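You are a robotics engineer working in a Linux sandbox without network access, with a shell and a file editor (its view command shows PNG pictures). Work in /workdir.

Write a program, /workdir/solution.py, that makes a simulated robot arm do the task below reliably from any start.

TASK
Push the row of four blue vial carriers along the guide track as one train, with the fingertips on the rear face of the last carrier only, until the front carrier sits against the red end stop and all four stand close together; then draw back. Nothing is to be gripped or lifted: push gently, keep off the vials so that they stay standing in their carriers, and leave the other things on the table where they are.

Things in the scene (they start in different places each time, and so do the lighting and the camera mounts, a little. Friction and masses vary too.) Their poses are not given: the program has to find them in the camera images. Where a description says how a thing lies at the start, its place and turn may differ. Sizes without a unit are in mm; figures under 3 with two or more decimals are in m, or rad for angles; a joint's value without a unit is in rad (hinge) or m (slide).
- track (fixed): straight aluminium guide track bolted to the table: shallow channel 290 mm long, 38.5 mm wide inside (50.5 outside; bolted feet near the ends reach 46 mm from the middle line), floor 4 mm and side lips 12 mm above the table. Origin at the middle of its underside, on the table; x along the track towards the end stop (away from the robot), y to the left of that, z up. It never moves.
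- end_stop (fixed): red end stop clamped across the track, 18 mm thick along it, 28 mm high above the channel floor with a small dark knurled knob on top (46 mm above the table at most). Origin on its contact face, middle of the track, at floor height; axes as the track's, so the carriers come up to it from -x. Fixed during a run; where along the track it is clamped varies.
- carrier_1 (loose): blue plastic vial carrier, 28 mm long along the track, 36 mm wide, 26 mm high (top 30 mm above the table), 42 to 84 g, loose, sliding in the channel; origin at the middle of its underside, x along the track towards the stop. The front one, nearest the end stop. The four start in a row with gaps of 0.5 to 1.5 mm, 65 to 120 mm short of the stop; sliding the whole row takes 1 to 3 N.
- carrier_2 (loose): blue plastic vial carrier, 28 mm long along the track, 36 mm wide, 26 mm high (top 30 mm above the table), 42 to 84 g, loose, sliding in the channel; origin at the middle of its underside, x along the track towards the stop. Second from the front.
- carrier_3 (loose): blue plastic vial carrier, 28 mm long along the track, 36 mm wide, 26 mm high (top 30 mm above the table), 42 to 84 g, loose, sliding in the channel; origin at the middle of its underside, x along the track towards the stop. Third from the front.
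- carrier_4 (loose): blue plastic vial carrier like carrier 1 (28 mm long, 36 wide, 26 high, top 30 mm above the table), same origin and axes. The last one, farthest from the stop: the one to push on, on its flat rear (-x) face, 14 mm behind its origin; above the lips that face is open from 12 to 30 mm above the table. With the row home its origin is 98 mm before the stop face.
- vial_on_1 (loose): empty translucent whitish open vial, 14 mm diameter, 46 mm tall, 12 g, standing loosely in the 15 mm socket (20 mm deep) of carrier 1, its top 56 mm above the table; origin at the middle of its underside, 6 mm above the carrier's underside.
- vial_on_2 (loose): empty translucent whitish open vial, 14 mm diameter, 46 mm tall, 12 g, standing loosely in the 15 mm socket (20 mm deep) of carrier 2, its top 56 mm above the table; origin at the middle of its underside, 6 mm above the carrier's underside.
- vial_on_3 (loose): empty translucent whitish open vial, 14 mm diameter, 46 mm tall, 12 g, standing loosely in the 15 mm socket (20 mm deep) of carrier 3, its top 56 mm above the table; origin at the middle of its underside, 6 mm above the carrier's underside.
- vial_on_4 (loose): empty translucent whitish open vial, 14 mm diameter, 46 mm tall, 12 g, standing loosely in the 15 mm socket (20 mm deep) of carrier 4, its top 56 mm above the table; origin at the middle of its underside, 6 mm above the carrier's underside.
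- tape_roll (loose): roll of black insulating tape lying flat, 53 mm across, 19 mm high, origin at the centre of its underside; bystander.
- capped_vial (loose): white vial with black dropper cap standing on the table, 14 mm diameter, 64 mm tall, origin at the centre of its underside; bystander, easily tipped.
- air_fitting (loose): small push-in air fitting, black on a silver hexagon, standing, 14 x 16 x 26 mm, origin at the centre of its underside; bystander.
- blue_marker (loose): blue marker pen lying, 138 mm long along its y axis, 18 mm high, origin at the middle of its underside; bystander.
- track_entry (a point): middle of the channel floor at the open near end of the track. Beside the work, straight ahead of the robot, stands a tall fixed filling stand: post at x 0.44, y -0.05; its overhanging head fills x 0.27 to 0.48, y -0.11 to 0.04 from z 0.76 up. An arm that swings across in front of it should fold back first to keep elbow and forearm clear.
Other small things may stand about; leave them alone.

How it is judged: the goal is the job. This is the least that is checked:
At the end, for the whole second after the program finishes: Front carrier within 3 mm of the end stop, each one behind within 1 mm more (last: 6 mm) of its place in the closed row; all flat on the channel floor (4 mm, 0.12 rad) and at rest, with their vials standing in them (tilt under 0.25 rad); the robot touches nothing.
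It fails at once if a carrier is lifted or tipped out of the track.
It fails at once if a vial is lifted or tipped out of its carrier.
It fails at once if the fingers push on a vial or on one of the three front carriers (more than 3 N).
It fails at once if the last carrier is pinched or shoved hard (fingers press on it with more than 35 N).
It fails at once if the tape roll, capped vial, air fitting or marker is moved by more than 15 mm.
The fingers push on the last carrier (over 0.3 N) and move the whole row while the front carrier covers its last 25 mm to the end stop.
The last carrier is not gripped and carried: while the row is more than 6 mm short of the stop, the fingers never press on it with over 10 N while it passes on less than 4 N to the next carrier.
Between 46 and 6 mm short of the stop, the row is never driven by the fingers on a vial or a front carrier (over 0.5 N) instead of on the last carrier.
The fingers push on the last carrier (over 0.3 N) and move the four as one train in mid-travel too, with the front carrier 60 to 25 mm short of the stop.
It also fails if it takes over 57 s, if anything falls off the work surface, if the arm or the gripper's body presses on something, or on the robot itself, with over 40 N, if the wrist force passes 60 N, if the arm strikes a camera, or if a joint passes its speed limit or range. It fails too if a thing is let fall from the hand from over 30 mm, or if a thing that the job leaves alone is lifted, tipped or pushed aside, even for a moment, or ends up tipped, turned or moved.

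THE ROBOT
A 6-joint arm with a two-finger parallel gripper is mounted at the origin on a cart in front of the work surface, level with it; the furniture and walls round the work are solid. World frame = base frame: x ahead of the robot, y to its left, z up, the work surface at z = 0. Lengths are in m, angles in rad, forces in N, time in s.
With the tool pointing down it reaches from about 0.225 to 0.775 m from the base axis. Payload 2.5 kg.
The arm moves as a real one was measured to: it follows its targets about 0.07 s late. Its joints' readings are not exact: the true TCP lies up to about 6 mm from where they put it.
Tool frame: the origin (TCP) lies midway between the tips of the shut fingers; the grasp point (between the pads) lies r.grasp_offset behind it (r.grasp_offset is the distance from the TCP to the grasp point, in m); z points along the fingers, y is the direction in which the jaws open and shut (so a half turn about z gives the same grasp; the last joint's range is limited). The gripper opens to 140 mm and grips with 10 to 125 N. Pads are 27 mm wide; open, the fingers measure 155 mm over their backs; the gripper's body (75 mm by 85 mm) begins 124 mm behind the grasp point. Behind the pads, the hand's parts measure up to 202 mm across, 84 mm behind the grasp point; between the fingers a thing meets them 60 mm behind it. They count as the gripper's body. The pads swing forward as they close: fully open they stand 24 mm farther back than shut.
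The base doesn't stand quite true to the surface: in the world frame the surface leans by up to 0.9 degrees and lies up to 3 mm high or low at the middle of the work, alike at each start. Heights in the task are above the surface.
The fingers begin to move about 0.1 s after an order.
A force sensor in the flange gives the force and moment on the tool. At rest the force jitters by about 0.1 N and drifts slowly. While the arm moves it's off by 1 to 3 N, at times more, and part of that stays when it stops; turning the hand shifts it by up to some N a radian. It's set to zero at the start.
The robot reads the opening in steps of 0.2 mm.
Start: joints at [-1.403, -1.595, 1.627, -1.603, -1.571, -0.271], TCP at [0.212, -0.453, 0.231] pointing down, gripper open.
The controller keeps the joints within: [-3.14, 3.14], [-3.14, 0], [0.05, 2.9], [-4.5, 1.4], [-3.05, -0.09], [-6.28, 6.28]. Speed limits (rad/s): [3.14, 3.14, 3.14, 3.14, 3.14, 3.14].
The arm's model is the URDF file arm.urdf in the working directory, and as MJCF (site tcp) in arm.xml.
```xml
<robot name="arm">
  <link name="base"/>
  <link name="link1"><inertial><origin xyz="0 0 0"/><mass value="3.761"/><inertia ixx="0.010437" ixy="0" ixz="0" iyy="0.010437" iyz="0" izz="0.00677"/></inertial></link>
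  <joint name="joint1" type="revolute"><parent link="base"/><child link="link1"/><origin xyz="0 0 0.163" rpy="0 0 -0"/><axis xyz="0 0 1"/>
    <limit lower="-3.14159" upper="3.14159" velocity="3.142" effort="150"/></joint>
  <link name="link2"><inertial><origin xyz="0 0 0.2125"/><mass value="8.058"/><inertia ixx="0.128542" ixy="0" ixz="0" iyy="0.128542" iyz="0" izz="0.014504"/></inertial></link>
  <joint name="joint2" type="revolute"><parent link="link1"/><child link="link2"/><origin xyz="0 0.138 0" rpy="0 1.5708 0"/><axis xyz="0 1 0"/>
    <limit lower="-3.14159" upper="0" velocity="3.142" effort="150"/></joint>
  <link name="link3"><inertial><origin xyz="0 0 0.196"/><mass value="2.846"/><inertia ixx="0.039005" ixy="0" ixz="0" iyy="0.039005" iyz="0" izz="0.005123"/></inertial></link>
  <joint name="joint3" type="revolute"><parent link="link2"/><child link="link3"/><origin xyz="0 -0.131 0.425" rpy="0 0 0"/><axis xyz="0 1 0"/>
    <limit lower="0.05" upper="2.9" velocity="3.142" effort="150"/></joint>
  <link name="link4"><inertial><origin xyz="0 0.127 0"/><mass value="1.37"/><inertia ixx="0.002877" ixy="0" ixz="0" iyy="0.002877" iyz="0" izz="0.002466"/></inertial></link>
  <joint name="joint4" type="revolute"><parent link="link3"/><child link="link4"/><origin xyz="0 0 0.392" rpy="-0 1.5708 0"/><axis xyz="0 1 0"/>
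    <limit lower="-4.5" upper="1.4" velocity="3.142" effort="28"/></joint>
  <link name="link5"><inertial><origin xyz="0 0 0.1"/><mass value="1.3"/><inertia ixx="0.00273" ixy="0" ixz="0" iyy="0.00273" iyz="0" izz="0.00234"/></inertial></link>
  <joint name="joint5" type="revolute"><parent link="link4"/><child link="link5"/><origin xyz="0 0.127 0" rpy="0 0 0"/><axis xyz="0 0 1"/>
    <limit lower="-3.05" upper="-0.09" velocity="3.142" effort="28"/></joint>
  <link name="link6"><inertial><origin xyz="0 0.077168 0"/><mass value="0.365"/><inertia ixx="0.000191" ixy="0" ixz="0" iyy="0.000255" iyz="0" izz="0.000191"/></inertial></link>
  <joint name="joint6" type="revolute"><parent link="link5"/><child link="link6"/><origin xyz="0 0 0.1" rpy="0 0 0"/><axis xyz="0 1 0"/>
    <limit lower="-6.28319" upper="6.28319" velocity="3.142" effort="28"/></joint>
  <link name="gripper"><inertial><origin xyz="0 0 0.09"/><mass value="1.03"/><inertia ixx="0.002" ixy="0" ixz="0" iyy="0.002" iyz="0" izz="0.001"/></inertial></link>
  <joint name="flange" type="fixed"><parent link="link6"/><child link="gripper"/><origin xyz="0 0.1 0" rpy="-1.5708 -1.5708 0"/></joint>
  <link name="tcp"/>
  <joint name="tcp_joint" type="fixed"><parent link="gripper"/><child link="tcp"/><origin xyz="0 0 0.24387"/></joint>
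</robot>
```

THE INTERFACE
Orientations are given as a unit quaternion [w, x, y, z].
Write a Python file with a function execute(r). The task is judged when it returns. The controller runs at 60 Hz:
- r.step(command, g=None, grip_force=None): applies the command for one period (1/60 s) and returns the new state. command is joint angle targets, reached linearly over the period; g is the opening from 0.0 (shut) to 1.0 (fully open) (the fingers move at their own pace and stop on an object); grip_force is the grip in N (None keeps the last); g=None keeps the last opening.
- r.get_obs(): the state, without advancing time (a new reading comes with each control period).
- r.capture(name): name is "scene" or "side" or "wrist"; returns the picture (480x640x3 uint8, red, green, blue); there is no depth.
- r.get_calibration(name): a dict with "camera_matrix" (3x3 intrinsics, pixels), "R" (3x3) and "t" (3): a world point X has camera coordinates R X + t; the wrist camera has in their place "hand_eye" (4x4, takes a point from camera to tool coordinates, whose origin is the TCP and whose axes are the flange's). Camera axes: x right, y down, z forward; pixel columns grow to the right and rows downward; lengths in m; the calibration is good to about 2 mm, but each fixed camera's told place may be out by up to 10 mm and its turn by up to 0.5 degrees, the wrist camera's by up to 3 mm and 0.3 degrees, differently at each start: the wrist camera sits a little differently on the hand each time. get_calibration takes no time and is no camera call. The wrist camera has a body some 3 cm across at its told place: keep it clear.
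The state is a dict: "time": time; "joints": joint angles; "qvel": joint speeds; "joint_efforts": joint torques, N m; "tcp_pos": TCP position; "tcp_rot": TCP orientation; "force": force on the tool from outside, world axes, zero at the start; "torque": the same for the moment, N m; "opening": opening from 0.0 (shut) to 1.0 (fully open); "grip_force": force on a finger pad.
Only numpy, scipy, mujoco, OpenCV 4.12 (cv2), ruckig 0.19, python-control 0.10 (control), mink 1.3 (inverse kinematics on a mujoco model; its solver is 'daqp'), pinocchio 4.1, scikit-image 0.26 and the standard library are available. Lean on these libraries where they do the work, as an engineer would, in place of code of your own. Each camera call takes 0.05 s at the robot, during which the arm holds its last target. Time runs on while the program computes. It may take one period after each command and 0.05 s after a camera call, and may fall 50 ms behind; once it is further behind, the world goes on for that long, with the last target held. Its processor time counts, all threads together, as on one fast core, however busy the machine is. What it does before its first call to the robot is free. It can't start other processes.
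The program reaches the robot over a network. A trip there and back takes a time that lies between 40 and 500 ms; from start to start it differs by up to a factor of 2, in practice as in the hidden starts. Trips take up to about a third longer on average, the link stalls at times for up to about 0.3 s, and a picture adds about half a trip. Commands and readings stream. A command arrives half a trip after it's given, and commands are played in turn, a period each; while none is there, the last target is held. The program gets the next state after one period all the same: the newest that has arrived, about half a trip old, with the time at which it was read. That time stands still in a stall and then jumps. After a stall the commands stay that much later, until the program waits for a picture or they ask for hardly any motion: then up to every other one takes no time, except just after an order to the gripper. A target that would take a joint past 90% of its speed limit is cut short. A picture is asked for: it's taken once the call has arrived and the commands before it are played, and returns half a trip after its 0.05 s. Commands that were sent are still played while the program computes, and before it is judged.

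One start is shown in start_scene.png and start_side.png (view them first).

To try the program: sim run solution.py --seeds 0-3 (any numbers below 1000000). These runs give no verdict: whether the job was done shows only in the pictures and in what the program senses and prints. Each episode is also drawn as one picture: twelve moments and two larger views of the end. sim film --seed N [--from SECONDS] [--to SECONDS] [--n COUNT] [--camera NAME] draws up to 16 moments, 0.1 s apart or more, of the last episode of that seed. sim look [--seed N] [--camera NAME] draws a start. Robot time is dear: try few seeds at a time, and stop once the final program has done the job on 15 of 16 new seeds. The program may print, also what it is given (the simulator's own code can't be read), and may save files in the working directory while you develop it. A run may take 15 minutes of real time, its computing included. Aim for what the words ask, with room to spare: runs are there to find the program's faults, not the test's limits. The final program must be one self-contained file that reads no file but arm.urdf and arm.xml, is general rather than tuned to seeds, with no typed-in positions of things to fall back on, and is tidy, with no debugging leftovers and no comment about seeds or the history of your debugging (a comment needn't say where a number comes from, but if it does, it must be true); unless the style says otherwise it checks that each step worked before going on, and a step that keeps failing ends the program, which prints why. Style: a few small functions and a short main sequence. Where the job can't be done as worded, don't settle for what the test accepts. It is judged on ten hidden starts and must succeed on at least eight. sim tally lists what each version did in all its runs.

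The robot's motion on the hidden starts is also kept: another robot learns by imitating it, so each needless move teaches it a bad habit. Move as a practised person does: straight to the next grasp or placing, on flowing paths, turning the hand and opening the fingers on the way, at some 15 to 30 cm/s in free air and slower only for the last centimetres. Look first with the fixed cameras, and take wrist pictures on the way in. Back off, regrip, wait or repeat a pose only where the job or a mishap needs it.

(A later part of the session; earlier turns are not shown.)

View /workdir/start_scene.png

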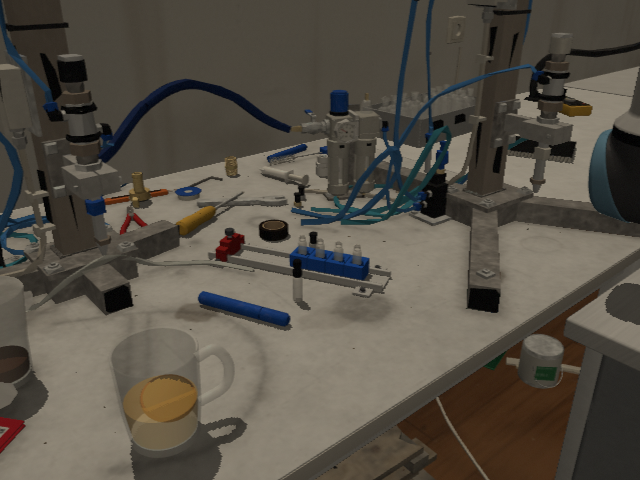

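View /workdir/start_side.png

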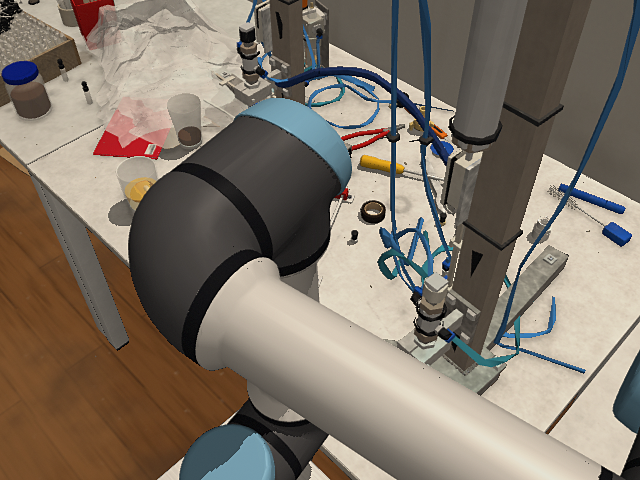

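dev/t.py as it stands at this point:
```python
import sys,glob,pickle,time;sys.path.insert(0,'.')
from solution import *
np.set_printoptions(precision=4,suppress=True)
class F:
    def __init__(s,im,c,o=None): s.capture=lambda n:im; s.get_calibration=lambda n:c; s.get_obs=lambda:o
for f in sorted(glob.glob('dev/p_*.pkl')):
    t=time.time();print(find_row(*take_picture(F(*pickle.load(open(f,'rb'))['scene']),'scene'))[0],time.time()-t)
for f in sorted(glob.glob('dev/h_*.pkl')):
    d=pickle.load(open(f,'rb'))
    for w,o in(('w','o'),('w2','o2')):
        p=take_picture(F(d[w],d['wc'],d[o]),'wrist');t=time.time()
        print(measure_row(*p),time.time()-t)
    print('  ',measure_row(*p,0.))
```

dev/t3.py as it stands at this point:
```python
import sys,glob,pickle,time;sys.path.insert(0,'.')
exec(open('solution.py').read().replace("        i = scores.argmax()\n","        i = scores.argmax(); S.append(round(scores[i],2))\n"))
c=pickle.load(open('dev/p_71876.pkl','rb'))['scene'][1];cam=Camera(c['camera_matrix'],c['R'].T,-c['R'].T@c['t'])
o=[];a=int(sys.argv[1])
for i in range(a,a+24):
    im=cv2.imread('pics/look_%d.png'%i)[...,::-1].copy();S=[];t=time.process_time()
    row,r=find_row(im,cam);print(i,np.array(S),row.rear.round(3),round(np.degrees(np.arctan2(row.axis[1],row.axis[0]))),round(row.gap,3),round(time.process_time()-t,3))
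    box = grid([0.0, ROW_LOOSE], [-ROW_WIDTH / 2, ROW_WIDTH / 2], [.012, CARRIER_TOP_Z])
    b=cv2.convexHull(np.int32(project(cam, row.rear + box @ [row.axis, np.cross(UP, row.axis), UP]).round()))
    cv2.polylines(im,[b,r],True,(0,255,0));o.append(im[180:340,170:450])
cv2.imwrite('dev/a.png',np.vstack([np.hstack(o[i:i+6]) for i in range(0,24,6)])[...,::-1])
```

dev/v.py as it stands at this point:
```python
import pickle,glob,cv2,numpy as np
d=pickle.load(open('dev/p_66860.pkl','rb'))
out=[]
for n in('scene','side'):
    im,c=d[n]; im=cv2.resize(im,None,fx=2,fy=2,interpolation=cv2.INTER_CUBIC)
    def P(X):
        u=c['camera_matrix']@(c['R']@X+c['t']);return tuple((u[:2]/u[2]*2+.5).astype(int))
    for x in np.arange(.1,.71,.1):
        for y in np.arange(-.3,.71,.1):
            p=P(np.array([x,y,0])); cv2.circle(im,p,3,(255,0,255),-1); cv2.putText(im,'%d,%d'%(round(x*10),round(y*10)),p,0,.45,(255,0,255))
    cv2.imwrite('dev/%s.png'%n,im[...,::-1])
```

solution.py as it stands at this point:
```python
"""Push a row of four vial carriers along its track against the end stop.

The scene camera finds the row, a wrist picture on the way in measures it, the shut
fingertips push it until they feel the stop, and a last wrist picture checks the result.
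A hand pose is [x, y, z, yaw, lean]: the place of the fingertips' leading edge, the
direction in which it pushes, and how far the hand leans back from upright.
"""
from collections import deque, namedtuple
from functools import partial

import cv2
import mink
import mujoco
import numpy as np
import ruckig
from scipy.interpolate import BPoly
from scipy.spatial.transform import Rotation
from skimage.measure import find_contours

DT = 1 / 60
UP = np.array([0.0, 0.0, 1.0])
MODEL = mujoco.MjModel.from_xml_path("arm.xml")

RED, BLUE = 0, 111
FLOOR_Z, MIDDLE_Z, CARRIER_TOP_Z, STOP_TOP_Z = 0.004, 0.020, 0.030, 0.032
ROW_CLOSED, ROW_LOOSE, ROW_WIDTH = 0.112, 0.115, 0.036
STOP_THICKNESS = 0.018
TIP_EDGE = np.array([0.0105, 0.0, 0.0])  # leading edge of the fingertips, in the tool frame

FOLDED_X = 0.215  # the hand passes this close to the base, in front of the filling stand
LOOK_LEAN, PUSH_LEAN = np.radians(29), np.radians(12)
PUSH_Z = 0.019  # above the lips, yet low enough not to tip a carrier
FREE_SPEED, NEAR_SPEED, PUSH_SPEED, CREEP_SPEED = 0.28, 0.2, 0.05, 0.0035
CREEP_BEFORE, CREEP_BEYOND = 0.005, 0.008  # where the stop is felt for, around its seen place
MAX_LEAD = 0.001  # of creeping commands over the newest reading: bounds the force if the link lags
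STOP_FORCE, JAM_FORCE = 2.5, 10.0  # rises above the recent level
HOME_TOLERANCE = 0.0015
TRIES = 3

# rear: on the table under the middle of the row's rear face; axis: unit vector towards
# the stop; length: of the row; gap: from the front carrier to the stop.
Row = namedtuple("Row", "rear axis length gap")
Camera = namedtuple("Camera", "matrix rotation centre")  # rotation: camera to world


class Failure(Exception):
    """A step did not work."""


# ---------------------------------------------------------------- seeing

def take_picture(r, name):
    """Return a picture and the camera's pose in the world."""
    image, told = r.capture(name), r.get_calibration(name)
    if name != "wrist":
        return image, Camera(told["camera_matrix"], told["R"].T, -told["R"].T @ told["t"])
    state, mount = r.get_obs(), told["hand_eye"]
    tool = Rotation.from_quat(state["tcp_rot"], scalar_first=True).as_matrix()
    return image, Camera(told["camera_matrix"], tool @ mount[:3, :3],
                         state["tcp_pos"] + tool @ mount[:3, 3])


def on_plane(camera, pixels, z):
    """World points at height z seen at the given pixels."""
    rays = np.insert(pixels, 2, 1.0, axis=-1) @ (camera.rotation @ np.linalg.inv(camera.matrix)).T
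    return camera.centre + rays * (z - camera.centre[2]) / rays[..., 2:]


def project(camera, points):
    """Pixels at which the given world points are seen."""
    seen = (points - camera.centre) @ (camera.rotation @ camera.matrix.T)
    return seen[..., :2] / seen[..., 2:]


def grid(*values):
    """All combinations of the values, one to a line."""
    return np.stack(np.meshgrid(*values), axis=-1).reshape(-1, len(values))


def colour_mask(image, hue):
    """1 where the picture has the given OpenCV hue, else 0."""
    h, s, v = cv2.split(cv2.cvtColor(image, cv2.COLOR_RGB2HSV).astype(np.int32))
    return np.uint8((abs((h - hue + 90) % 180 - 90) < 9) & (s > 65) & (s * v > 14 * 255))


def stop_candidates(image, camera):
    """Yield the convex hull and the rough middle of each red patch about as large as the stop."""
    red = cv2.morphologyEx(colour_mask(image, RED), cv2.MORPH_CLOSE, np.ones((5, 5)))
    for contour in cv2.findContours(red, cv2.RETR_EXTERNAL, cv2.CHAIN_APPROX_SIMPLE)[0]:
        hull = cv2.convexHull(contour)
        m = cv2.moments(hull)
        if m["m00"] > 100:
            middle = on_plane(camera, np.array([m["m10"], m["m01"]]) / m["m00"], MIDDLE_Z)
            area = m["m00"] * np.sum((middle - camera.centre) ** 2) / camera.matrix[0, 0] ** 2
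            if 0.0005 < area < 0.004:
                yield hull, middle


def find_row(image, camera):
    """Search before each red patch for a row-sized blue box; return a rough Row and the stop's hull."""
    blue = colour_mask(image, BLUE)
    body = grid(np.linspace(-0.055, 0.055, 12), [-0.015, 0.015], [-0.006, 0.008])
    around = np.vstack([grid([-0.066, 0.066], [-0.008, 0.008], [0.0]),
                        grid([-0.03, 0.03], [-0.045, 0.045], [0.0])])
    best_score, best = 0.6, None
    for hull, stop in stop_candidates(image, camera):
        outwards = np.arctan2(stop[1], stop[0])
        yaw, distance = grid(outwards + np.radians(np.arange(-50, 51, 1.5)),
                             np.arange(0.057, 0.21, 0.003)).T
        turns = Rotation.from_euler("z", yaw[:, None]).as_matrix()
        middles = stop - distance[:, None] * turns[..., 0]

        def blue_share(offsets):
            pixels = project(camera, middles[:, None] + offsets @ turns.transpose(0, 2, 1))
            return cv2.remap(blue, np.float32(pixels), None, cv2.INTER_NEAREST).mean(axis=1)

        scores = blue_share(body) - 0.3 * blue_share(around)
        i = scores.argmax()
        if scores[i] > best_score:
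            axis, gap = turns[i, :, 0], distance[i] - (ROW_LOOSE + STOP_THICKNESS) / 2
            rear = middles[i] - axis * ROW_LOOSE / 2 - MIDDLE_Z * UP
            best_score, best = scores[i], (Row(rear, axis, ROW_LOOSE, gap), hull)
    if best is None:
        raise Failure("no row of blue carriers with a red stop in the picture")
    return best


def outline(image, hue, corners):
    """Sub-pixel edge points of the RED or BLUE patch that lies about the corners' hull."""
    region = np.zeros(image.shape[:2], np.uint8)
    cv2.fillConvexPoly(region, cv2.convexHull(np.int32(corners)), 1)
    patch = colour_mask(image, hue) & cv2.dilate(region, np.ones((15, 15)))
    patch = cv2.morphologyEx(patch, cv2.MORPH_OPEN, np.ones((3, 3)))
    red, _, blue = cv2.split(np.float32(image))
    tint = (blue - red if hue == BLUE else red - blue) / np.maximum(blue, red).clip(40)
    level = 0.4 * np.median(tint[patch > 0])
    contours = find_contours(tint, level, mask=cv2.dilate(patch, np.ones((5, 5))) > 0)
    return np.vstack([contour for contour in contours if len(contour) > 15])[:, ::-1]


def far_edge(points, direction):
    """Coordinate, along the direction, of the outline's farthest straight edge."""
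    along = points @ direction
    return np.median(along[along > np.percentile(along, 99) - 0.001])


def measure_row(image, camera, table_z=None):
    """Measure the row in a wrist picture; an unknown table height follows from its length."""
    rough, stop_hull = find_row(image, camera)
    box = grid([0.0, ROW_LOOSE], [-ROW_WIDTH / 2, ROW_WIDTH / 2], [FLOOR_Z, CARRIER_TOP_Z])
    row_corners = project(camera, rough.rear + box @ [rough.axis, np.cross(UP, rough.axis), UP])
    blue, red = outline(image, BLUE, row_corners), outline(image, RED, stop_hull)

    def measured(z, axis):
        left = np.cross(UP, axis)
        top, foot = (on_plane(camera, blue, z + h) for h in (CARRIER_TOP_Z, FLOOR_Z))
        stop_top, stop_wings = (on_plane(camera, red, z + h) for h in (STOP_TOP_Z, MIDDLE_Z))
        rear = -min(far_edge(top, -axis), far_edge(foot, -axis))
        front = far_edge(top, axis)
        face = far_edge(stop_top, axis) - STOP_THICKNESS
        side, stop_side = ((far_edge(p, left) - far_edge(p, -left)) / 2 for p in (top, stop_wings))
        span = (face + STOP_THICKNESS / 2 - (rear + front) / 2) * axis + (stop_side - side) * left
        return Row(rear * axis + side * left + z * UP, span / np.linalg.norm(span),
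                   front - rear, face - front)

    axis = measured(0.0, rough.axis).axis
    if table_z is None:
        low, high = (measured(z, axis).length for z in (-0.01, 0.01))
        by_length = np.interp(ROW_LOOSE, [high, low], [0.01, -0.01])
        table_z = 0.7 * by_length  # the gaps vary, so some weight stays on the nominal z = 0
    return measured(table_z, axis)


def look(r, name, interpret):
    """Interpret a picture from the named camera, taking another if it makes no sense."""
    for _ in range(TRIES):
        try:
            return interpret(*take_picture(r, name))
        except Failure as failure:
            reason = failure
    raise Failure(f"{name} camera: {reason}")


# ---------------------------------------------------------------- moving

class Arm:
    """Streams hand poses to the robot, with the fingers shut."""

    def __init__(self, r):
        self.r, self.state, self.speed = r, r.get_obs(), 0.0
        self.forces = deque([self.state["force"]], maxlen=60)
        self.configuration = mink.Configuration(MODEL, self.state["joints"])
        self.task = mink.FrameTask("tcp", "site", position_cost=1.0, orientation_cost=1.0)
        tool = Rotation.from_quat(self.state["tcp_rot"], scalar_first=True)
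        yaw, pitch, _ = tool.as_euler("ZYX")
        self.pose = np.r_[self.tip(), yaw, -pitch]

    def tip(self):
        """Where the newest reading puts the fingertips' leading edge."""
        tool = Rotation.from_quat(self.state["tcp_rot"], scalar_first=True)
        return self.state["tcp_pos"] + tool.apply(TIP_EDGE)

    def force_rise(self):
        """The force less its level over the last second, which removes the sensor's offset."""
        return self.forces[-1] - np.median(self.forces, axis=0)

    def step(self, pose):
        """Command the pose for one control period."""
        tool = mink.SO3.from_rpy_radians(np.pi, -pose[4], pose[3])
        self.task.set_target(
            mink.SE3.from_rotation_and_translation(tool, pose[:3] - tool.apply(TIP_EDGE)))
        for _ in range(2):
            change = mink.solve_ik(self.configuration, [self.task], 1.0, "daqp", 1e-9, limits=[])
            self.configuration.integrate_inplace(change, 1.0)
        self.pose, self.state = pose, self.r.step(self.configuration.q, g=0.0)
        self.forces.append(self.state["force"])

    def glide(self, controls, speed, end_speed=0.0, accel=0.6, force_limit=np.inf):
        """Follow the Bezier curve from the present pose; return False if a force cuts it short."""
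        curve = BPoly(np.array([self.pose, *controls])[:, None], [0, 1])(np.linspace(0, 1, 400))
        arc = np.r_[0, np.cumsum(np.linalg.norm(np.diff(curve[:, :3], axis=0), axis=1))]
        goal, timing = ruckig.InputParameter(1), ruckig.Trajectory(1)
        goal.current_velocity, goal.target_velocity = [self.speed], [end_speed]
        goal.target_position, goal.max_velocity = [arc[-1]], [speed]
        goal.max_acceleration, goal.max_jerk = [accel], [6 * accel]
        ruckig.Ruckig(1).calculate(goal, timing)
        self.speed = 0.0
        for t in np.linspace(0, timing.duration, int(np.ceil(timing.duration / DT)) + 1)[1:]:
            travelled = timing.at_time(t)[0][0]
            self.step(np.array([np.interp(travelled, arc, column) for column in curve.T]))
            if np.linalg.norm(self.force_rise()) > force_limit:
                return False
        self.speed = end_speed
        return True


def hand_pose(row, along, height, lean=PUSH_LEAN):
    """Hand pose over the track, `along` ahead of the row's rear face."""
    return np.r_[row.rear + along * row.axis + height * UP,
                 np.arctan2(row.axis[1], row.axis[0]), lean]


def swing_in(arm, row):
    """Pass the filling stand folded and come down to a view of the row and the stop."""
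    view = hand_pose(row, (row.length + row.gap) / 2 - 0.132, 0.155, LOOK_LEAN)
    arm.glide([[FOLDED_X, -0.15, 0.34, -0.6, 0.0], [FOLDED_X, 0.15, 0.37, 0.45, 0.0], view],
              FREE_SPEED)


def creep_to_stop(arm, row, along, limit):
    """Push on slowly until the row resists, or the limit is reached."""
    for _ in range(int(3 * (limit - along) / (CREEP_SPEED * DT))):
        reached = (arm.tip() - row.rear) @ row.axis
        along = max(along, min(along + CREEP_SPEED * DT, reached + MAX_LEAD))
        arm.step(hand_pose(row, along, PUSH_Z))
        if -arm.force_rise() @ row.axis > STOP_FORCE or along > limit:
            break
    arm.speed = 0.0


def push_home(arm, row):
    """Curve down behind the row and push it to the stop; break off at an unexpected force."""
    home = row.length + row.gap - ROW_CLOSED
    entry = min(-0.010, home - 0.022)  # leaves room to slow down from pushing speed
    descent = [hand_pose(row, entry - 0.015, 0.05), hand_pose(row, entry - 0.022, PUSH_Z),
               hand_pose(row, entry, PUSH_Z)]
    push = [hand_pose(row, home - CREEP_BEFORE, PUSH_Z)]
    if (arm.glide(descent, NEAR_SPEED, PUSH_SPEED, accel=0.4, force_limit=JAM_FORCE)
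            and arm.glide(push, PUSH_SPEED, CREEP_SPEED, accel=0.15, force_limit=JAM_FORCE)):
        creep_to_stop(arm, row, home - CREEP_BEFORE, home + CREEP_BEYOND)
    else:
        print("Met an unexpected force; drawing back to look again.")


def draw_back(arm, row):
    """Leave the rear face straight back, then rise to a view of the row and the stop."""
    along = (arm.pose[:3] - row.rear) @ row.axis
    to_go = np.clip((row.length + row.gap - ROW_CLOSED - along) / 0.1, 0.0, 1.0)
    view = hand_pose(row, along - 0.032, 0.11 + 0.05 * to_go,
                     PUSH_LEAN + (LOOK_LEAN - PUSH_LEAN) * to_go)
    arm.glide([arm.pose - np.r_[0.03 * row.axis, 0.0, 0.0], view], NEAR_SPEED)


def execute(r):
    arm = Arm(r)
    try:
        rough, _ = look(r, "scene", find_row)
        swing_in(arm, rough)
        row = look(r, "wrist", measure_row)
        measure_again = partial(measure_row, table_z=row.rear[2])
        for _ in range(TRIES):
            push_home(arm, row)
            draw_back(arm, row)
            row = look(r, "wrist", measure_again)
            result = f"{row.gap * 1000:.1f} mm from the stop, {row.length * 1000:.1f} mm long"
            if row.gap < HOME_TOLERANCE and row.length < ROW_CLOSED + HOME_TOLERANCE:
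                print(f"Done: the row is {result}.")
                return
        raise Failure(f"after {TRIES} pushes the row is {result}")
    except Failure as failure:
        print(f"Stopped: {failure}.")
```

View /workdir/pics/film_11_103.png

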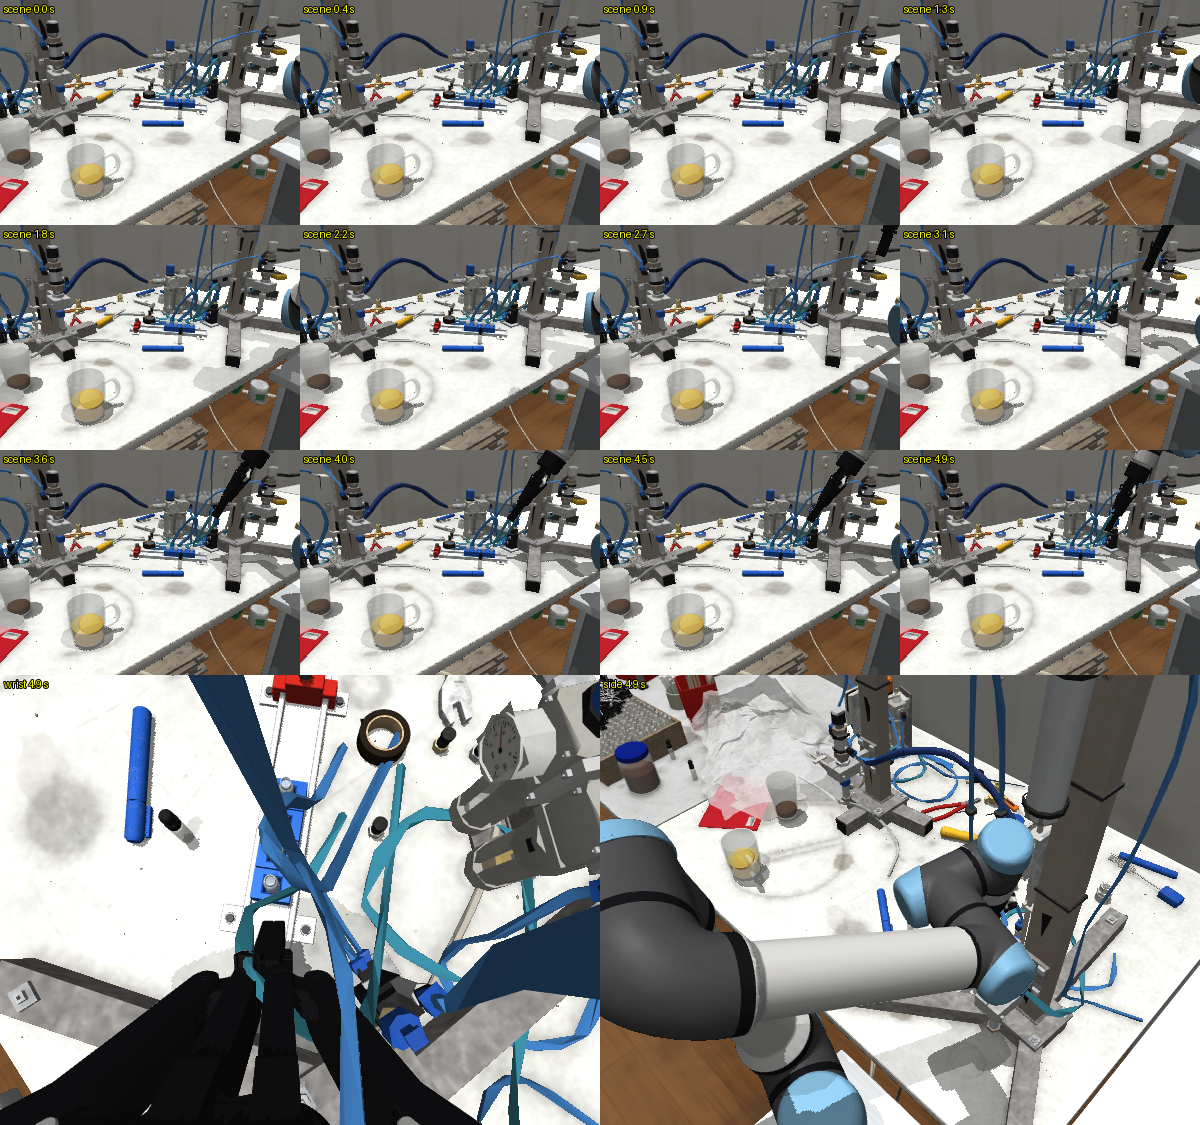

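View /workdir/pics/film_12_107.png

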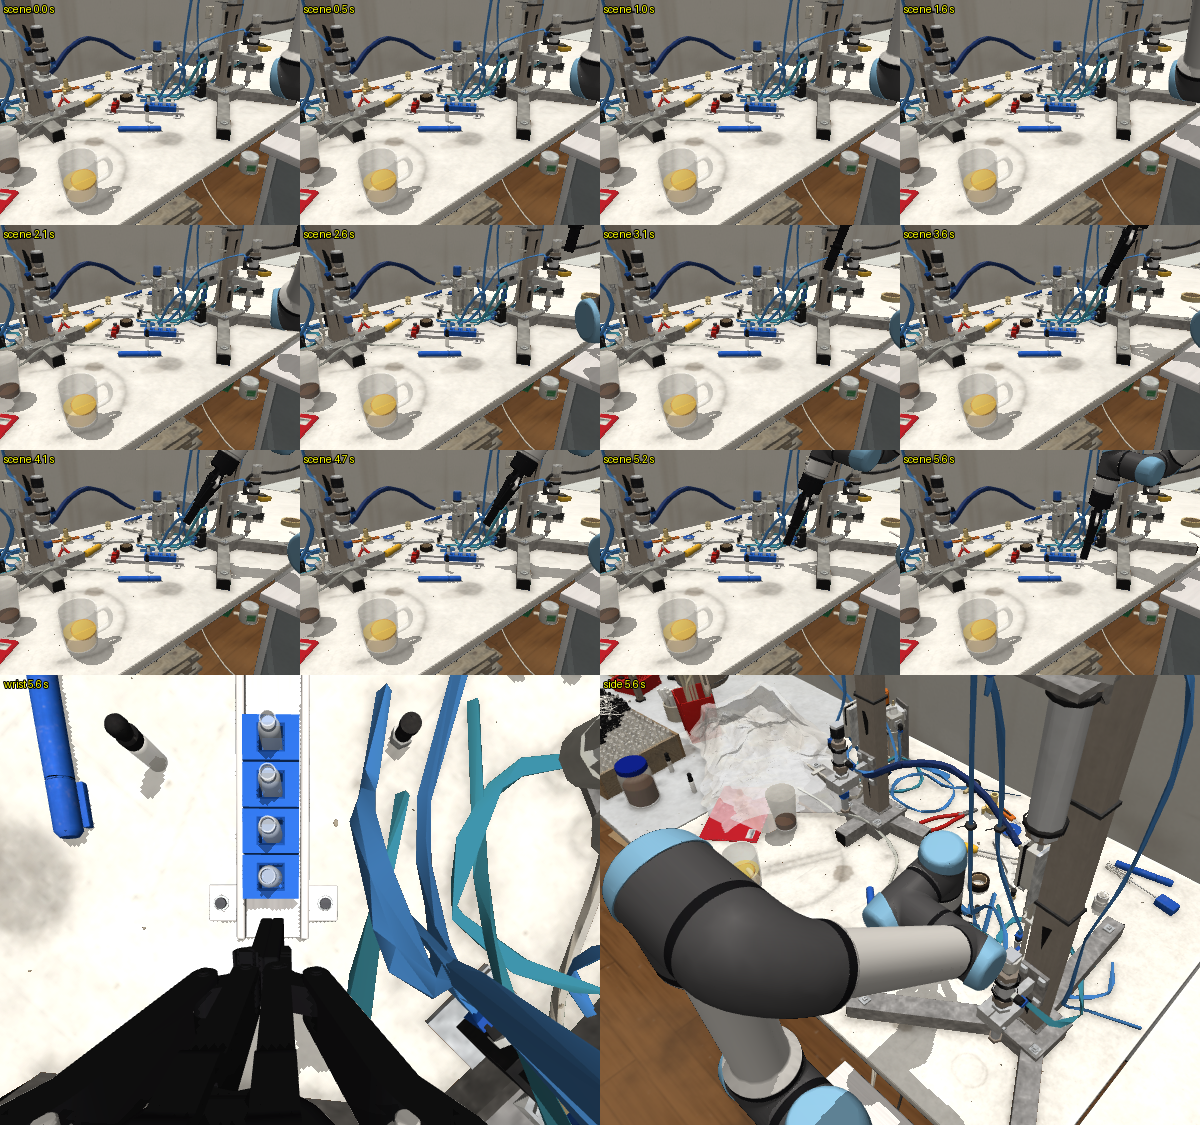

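```bash
cd /workdir; mkdir -p dev/looks; for i in $(seq 3 26); do mv pics/look_$i.png dev/looks/$((i+97)).png; done; time (for i in $(seq 124 199); do f=$(sim look --seed $i --camera scene | sed 's/picture: //'); mv $f dev/looks/$i.png; done)
cat > dev/dist.py <<'E'
import sys,glob,pickle,time;sys.path.insert(0,'.')
exec(open('solution.py').read().replace("        i = scores.argmax()\n","        i = scores.argmax(); S.append(round(scores[i],2))\n"))
ref,c=pickle.load(open('dev/p_66860.pkl','rb'))['scene'];cam=Camera(c['camera_matrix'],c['R'].T,-c['R'].T@c['t'])
sift=cv2.SIFT_create(contrastThreshold=.02);m=np.zeros((480,640),np.uint8);m[140:]=1
k0,d0=sift.detectAndCompute(cv2.cvtColor(ref,cv2.COLOR_RGB2GRAY),m)
R=[]
for f in sorted(glob.glob('dev/looks/*')):
    im=cv2.imread(f)[...,::-1].copy();k,d=sift.detectAndCompute(cv2.cvtColor(im,cv2.COLOR_RGB2GRAY),m)
    g=[a for a,b in cv2.BFMatcher().knnMatch(d,d0,2) if a.distance<.75*b.distance]
    H,inl=cv2.findHomography(np.float32([k[a.queryIdx].pt for a in g]),np.float32([k0[a.trainIdx].pt for a in g]),cv2.RANSAC,2.)
    S=[]
    try: row,_=find_row(cv2.warpPerspective(im,H,(640,480)),cam)
    except Failure: print(f,'FAIL',S);continue
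    R.append([int(f[-7:-4]),row.rear[0]+.012,row.rear[1],np.arctan2(row.axis[1],row.axis[0]),row.gap,max(S),sorted([0]+S)[-2],inl.sum()])
R=np.array(R);np.save('dev/dist',R);np.set_printoptions(precision=3,suppress=True)
print(R[R[:,2].argsort()][:20]);print(R.min(0),R.max(0))
im=np.full((800,800,3),255,np.uint8);P=lambda x,y:(int(800-(y+.15)*1000),int(800-x*1000))
for r in R: cv2.arrowedLine(im,P(r[1],r[2]),P(r[1]+r[4]*np.cos(r[3]),r[2]+r[4]*np.sin(r[3])),(200,0,0),1)
for x,y in((.44,-.05),(.32,-.045),(0,0)): cv2.circle(im,P(x,y),30,(0,0,255))
cv2.imwrite('dev/a.png',im)
E
python3 dev/dist.py
python3 -c "
import pickle,cv2,numpy as np
d=pickle.load(open('dev/h_71876.pkl','rb'))
a=cv2.resize(d['side'][0][0:480,360:600],None,fx=3,fy=3,interpolation=cv2.INTER_CUBIC);b=cv2.resize(d['scene'][0][0:320,380:620],None,fx=3,fy=3,interpolation=cv2.INTER_CUBIC)
b=np.vstack([np.clip(b*1.5,0,255).astype(np.uint8),np.zeros((480,720,3),np.uint8)]);cv2.imwrite('dev/b.png',np.hstack([a,b])[...,::-1])"
```

View /workdir/dev/a.png

View /workdir/dev/b.png

```text
[[103.      0.458   0.156   0.818   0.093   0.86    0.    194.   ]
 [178.      0.439   0.181   0.81    0.093   0.85    0.    171.   ]
 [196.      0.432   0.189   0.908   0.093   0.88    0.    154.   ]
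 [115.      0.432   0.195   0.839   0.087   0.92    0.    270.   ]
 [107.      0.459   0.199   0.787   0.099   0.85    0.    210.   ]
 [159.      0.409   0.201   0.536   0.108   0.81    0.    193.   ]
 [179.      0.424   0.202   0.482   0.093   0.85    0.    173.   ]
 [145.      0.433   0.203   0.514   0.105   0.9     0.08  115.   ]
 [176.      0.453   0.208   0.849   0.105   0.88    0.    153.   ]
 [190.      0.427   0.213   0.727   0.084   0.88    0.    159.   ]
 [197.      0.402   0.215   0.686   0.099   0.92    0.    334.   ]
 [148.      0.439   0.216   0.756   0.084   0.9     0.    214.   ]
 [138.      0.428   0.216   0.858   0.111   0.9     0.    244.   ]
 [194.      0.458   0.218   0.661   0.072   0.94    0.08  266.   ]
 [142.      0.402   0.221   0.856   0.102   0.9     0.    165.   ]
 [149.      0.418   0.225   0.796   0.084   0.9     0.    157.   ]
 [198.      0.445   0.226   0.698   0.102   0.9     0.    233.   ]
 [184.      0.435   0.227   0.751   0.105   0.85    0.     49.   ]
 [177.      0.421   0.229   0.654   0.111   0.92    0.04   95.   ]
 [175.      0.402   0.229   0.442   0.084   0.9     0.04  233.   ]]
[100.      0.302   0.156   0.371   0.069   0.79    0.     18.   ] [199.      0.469   0.387   0.908   0.111   1.      0.23  334.   ]

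real	5m1.450s
user	0m2.772s
sys	0m0.849s
```

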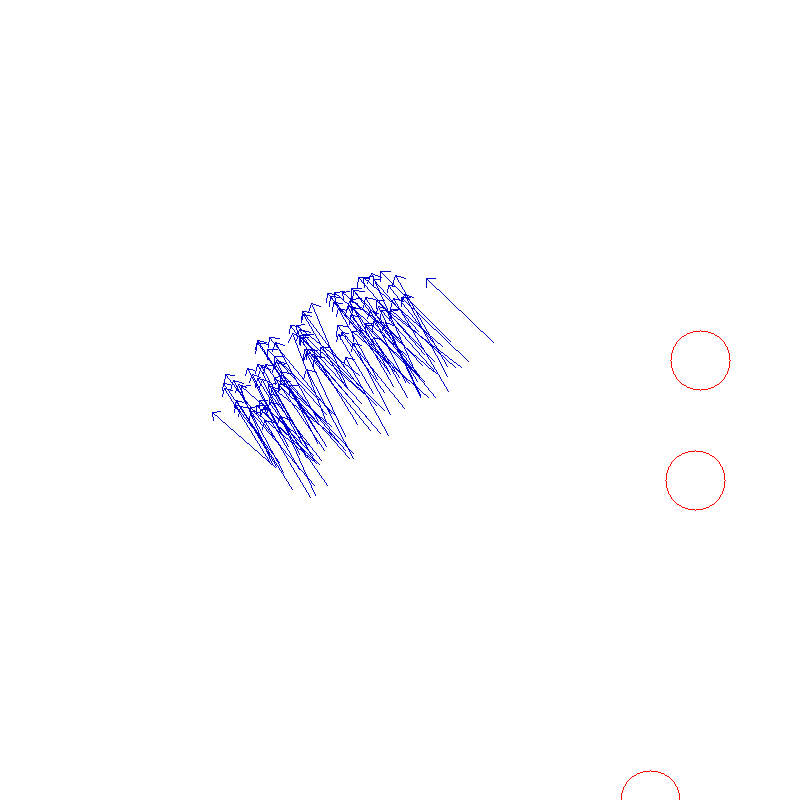

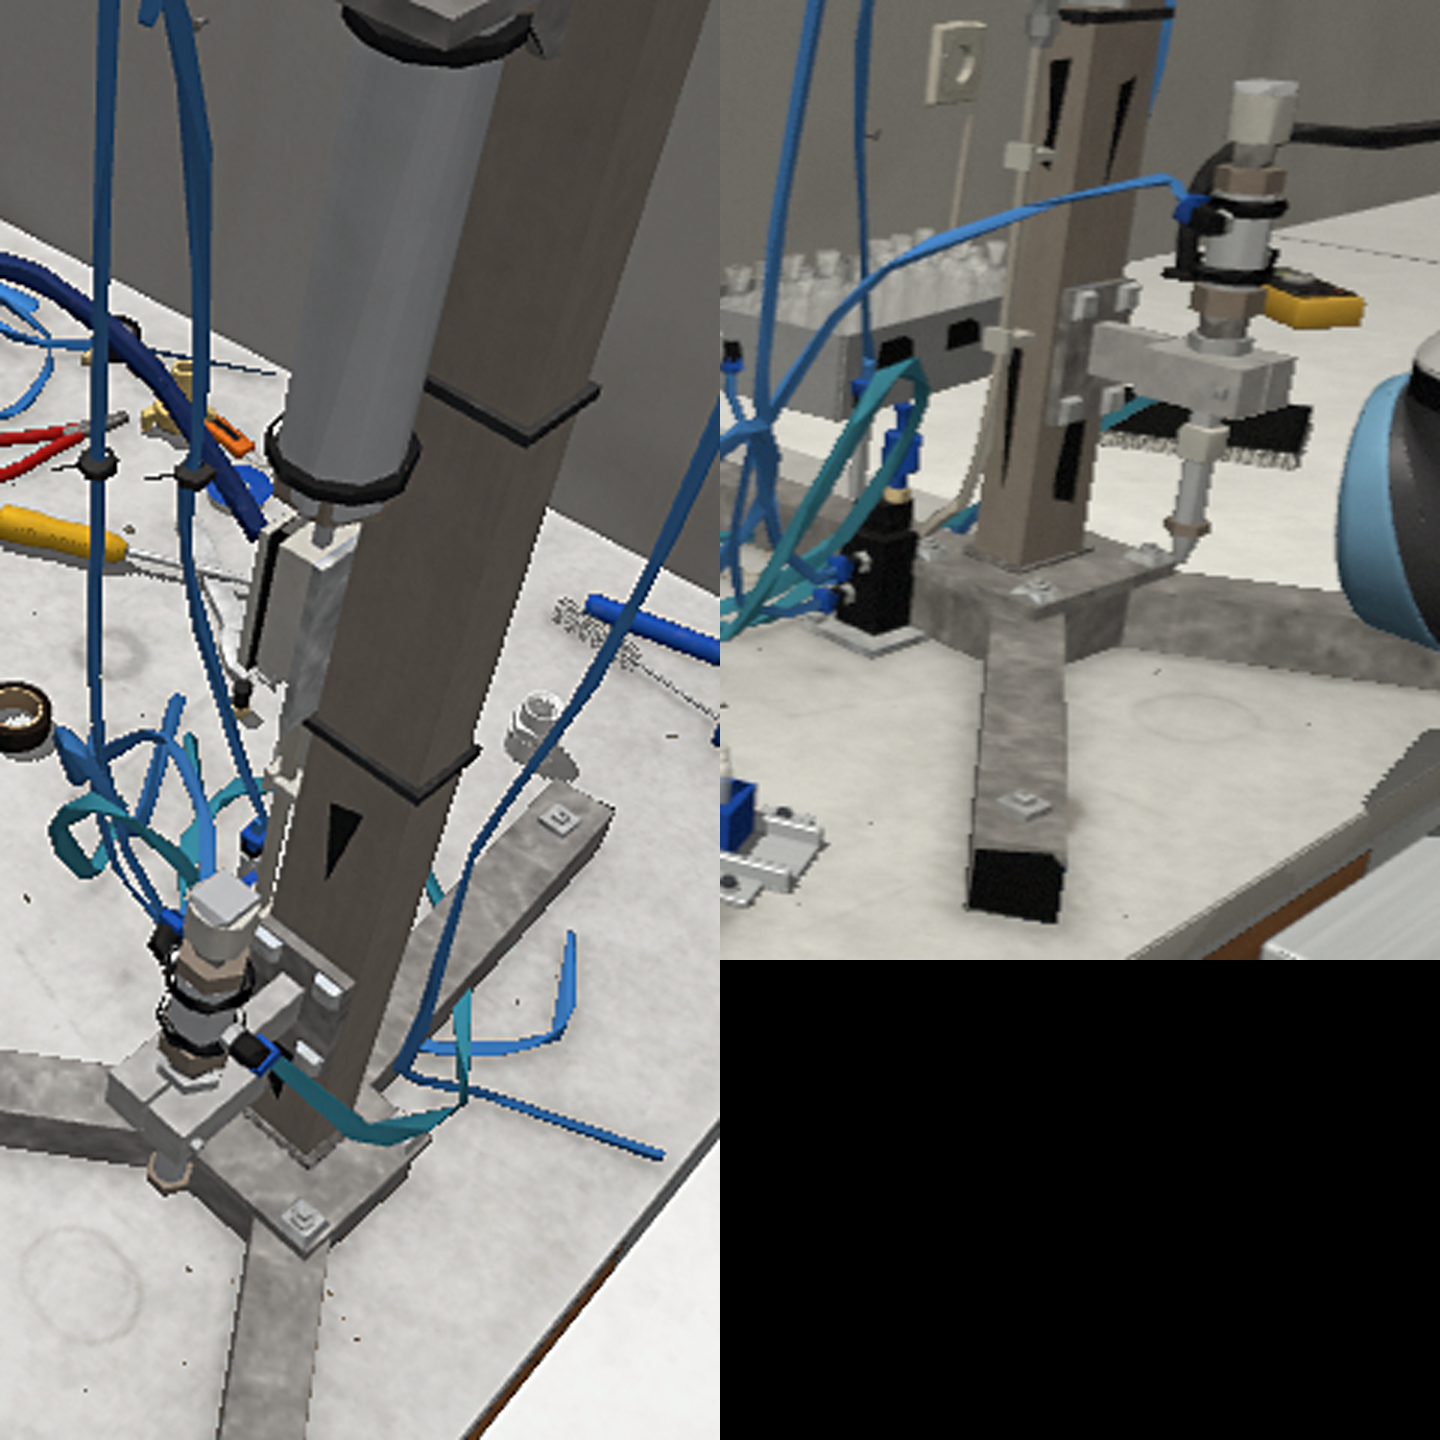

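```bash
cd /workdir; cat > dev/t.py <<'E'
import pickle,cv2,numpy as np
np.set_printoptions(precision=3,suppress=True)
d=pickle.load(open('dev/h_71876.pkl','rb'))
P=[d[n][1]['camera_matrix']@np.c_[d[n][1]['R'],d[n][1]['t']] for n in('scene','side')]
sc=lambda u,v:np.array([380+(u-720)/3,v/3]);si=lambda u,v:np.array([360+u/3,v/3])
for n,a,b in [('noz',(1265,85),(222,897)),('clamp',(1018,155),(285,775)),('band',(1098,18),(305,720)),('band2',(1172,12),(418,797)),('foot',(1040,603),(112,1062)),('blockcorner',(1270,365),(108,1072)),('blockc2',(1295,357),(187,1138))]:
    X=cv2.triangulatePoints(P[0],P[1],sc(*a),si(*b)).ravel();X=X/X[3];print(n,X[:3],(P[0]@X)[:2]/(P[0]@X)[2]-sc(*a))
c=d['side'][1];C=-c['R'].T@c['t']
for n,b in [('cylbot',(343,462)),('cyltop',(440,25)),('rod',(322,540)),('box',(275,530)),('boxlow',(243,665))]:
    r=c['R'].T@np.linalg.solve(c['camera_matrix'],[*si(*b),1]);print(n,[C+r*(x-C[0])/r[0] for x in(.42,.44,.46)])
E
python3 dev/t.py
```

```text
noz [ 0.334 -0.038  0.321] [-4.411 -4.546]
clamp [0.446 0.004 0.279] [-3.901 -4.22 ]
band [ 0.42  -0.015  0.349] [-4.516 -5.017]
band2 [ 0.416 -0.077  0.349] [-4.589 -5.005]
foot [0.379 0.04  0.053] [-7.444 -7.143]
blockcorner [ 0.296 -0.014  0.194] [-6.809 -6.528]
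blockc2 [ 0.303 -0.06   0.186] [-4.615 -4.333]
cylbot [array([ 0.42 , -0.007,  0.505]), array([0.44 , 0.003, 0.487]), array([0.46 , 0.014, 0.469])]
cyltop [array([ 0.42 , -0.01 ,  0.691]), array([0.44, 0.  , 0.68]), array([0.46 , 0.011, 0.668])]
rod [array([ 0.42 , -0.005,  0.462]), array([0.44 , 0.006, 0.443]), array([0.46 , 0.017, 0.424])]
box [array([0.42 , 0.017, 0.454]), array([0.44 , 0.029, 0.434]), array([0.46 , 0.041, 0.415])]
boxlow [array([0.42 , 0.021, 0.371]), array([0.44 , 0.033, 0.348]), array([0.46 , 0.045, 0.325])]
```

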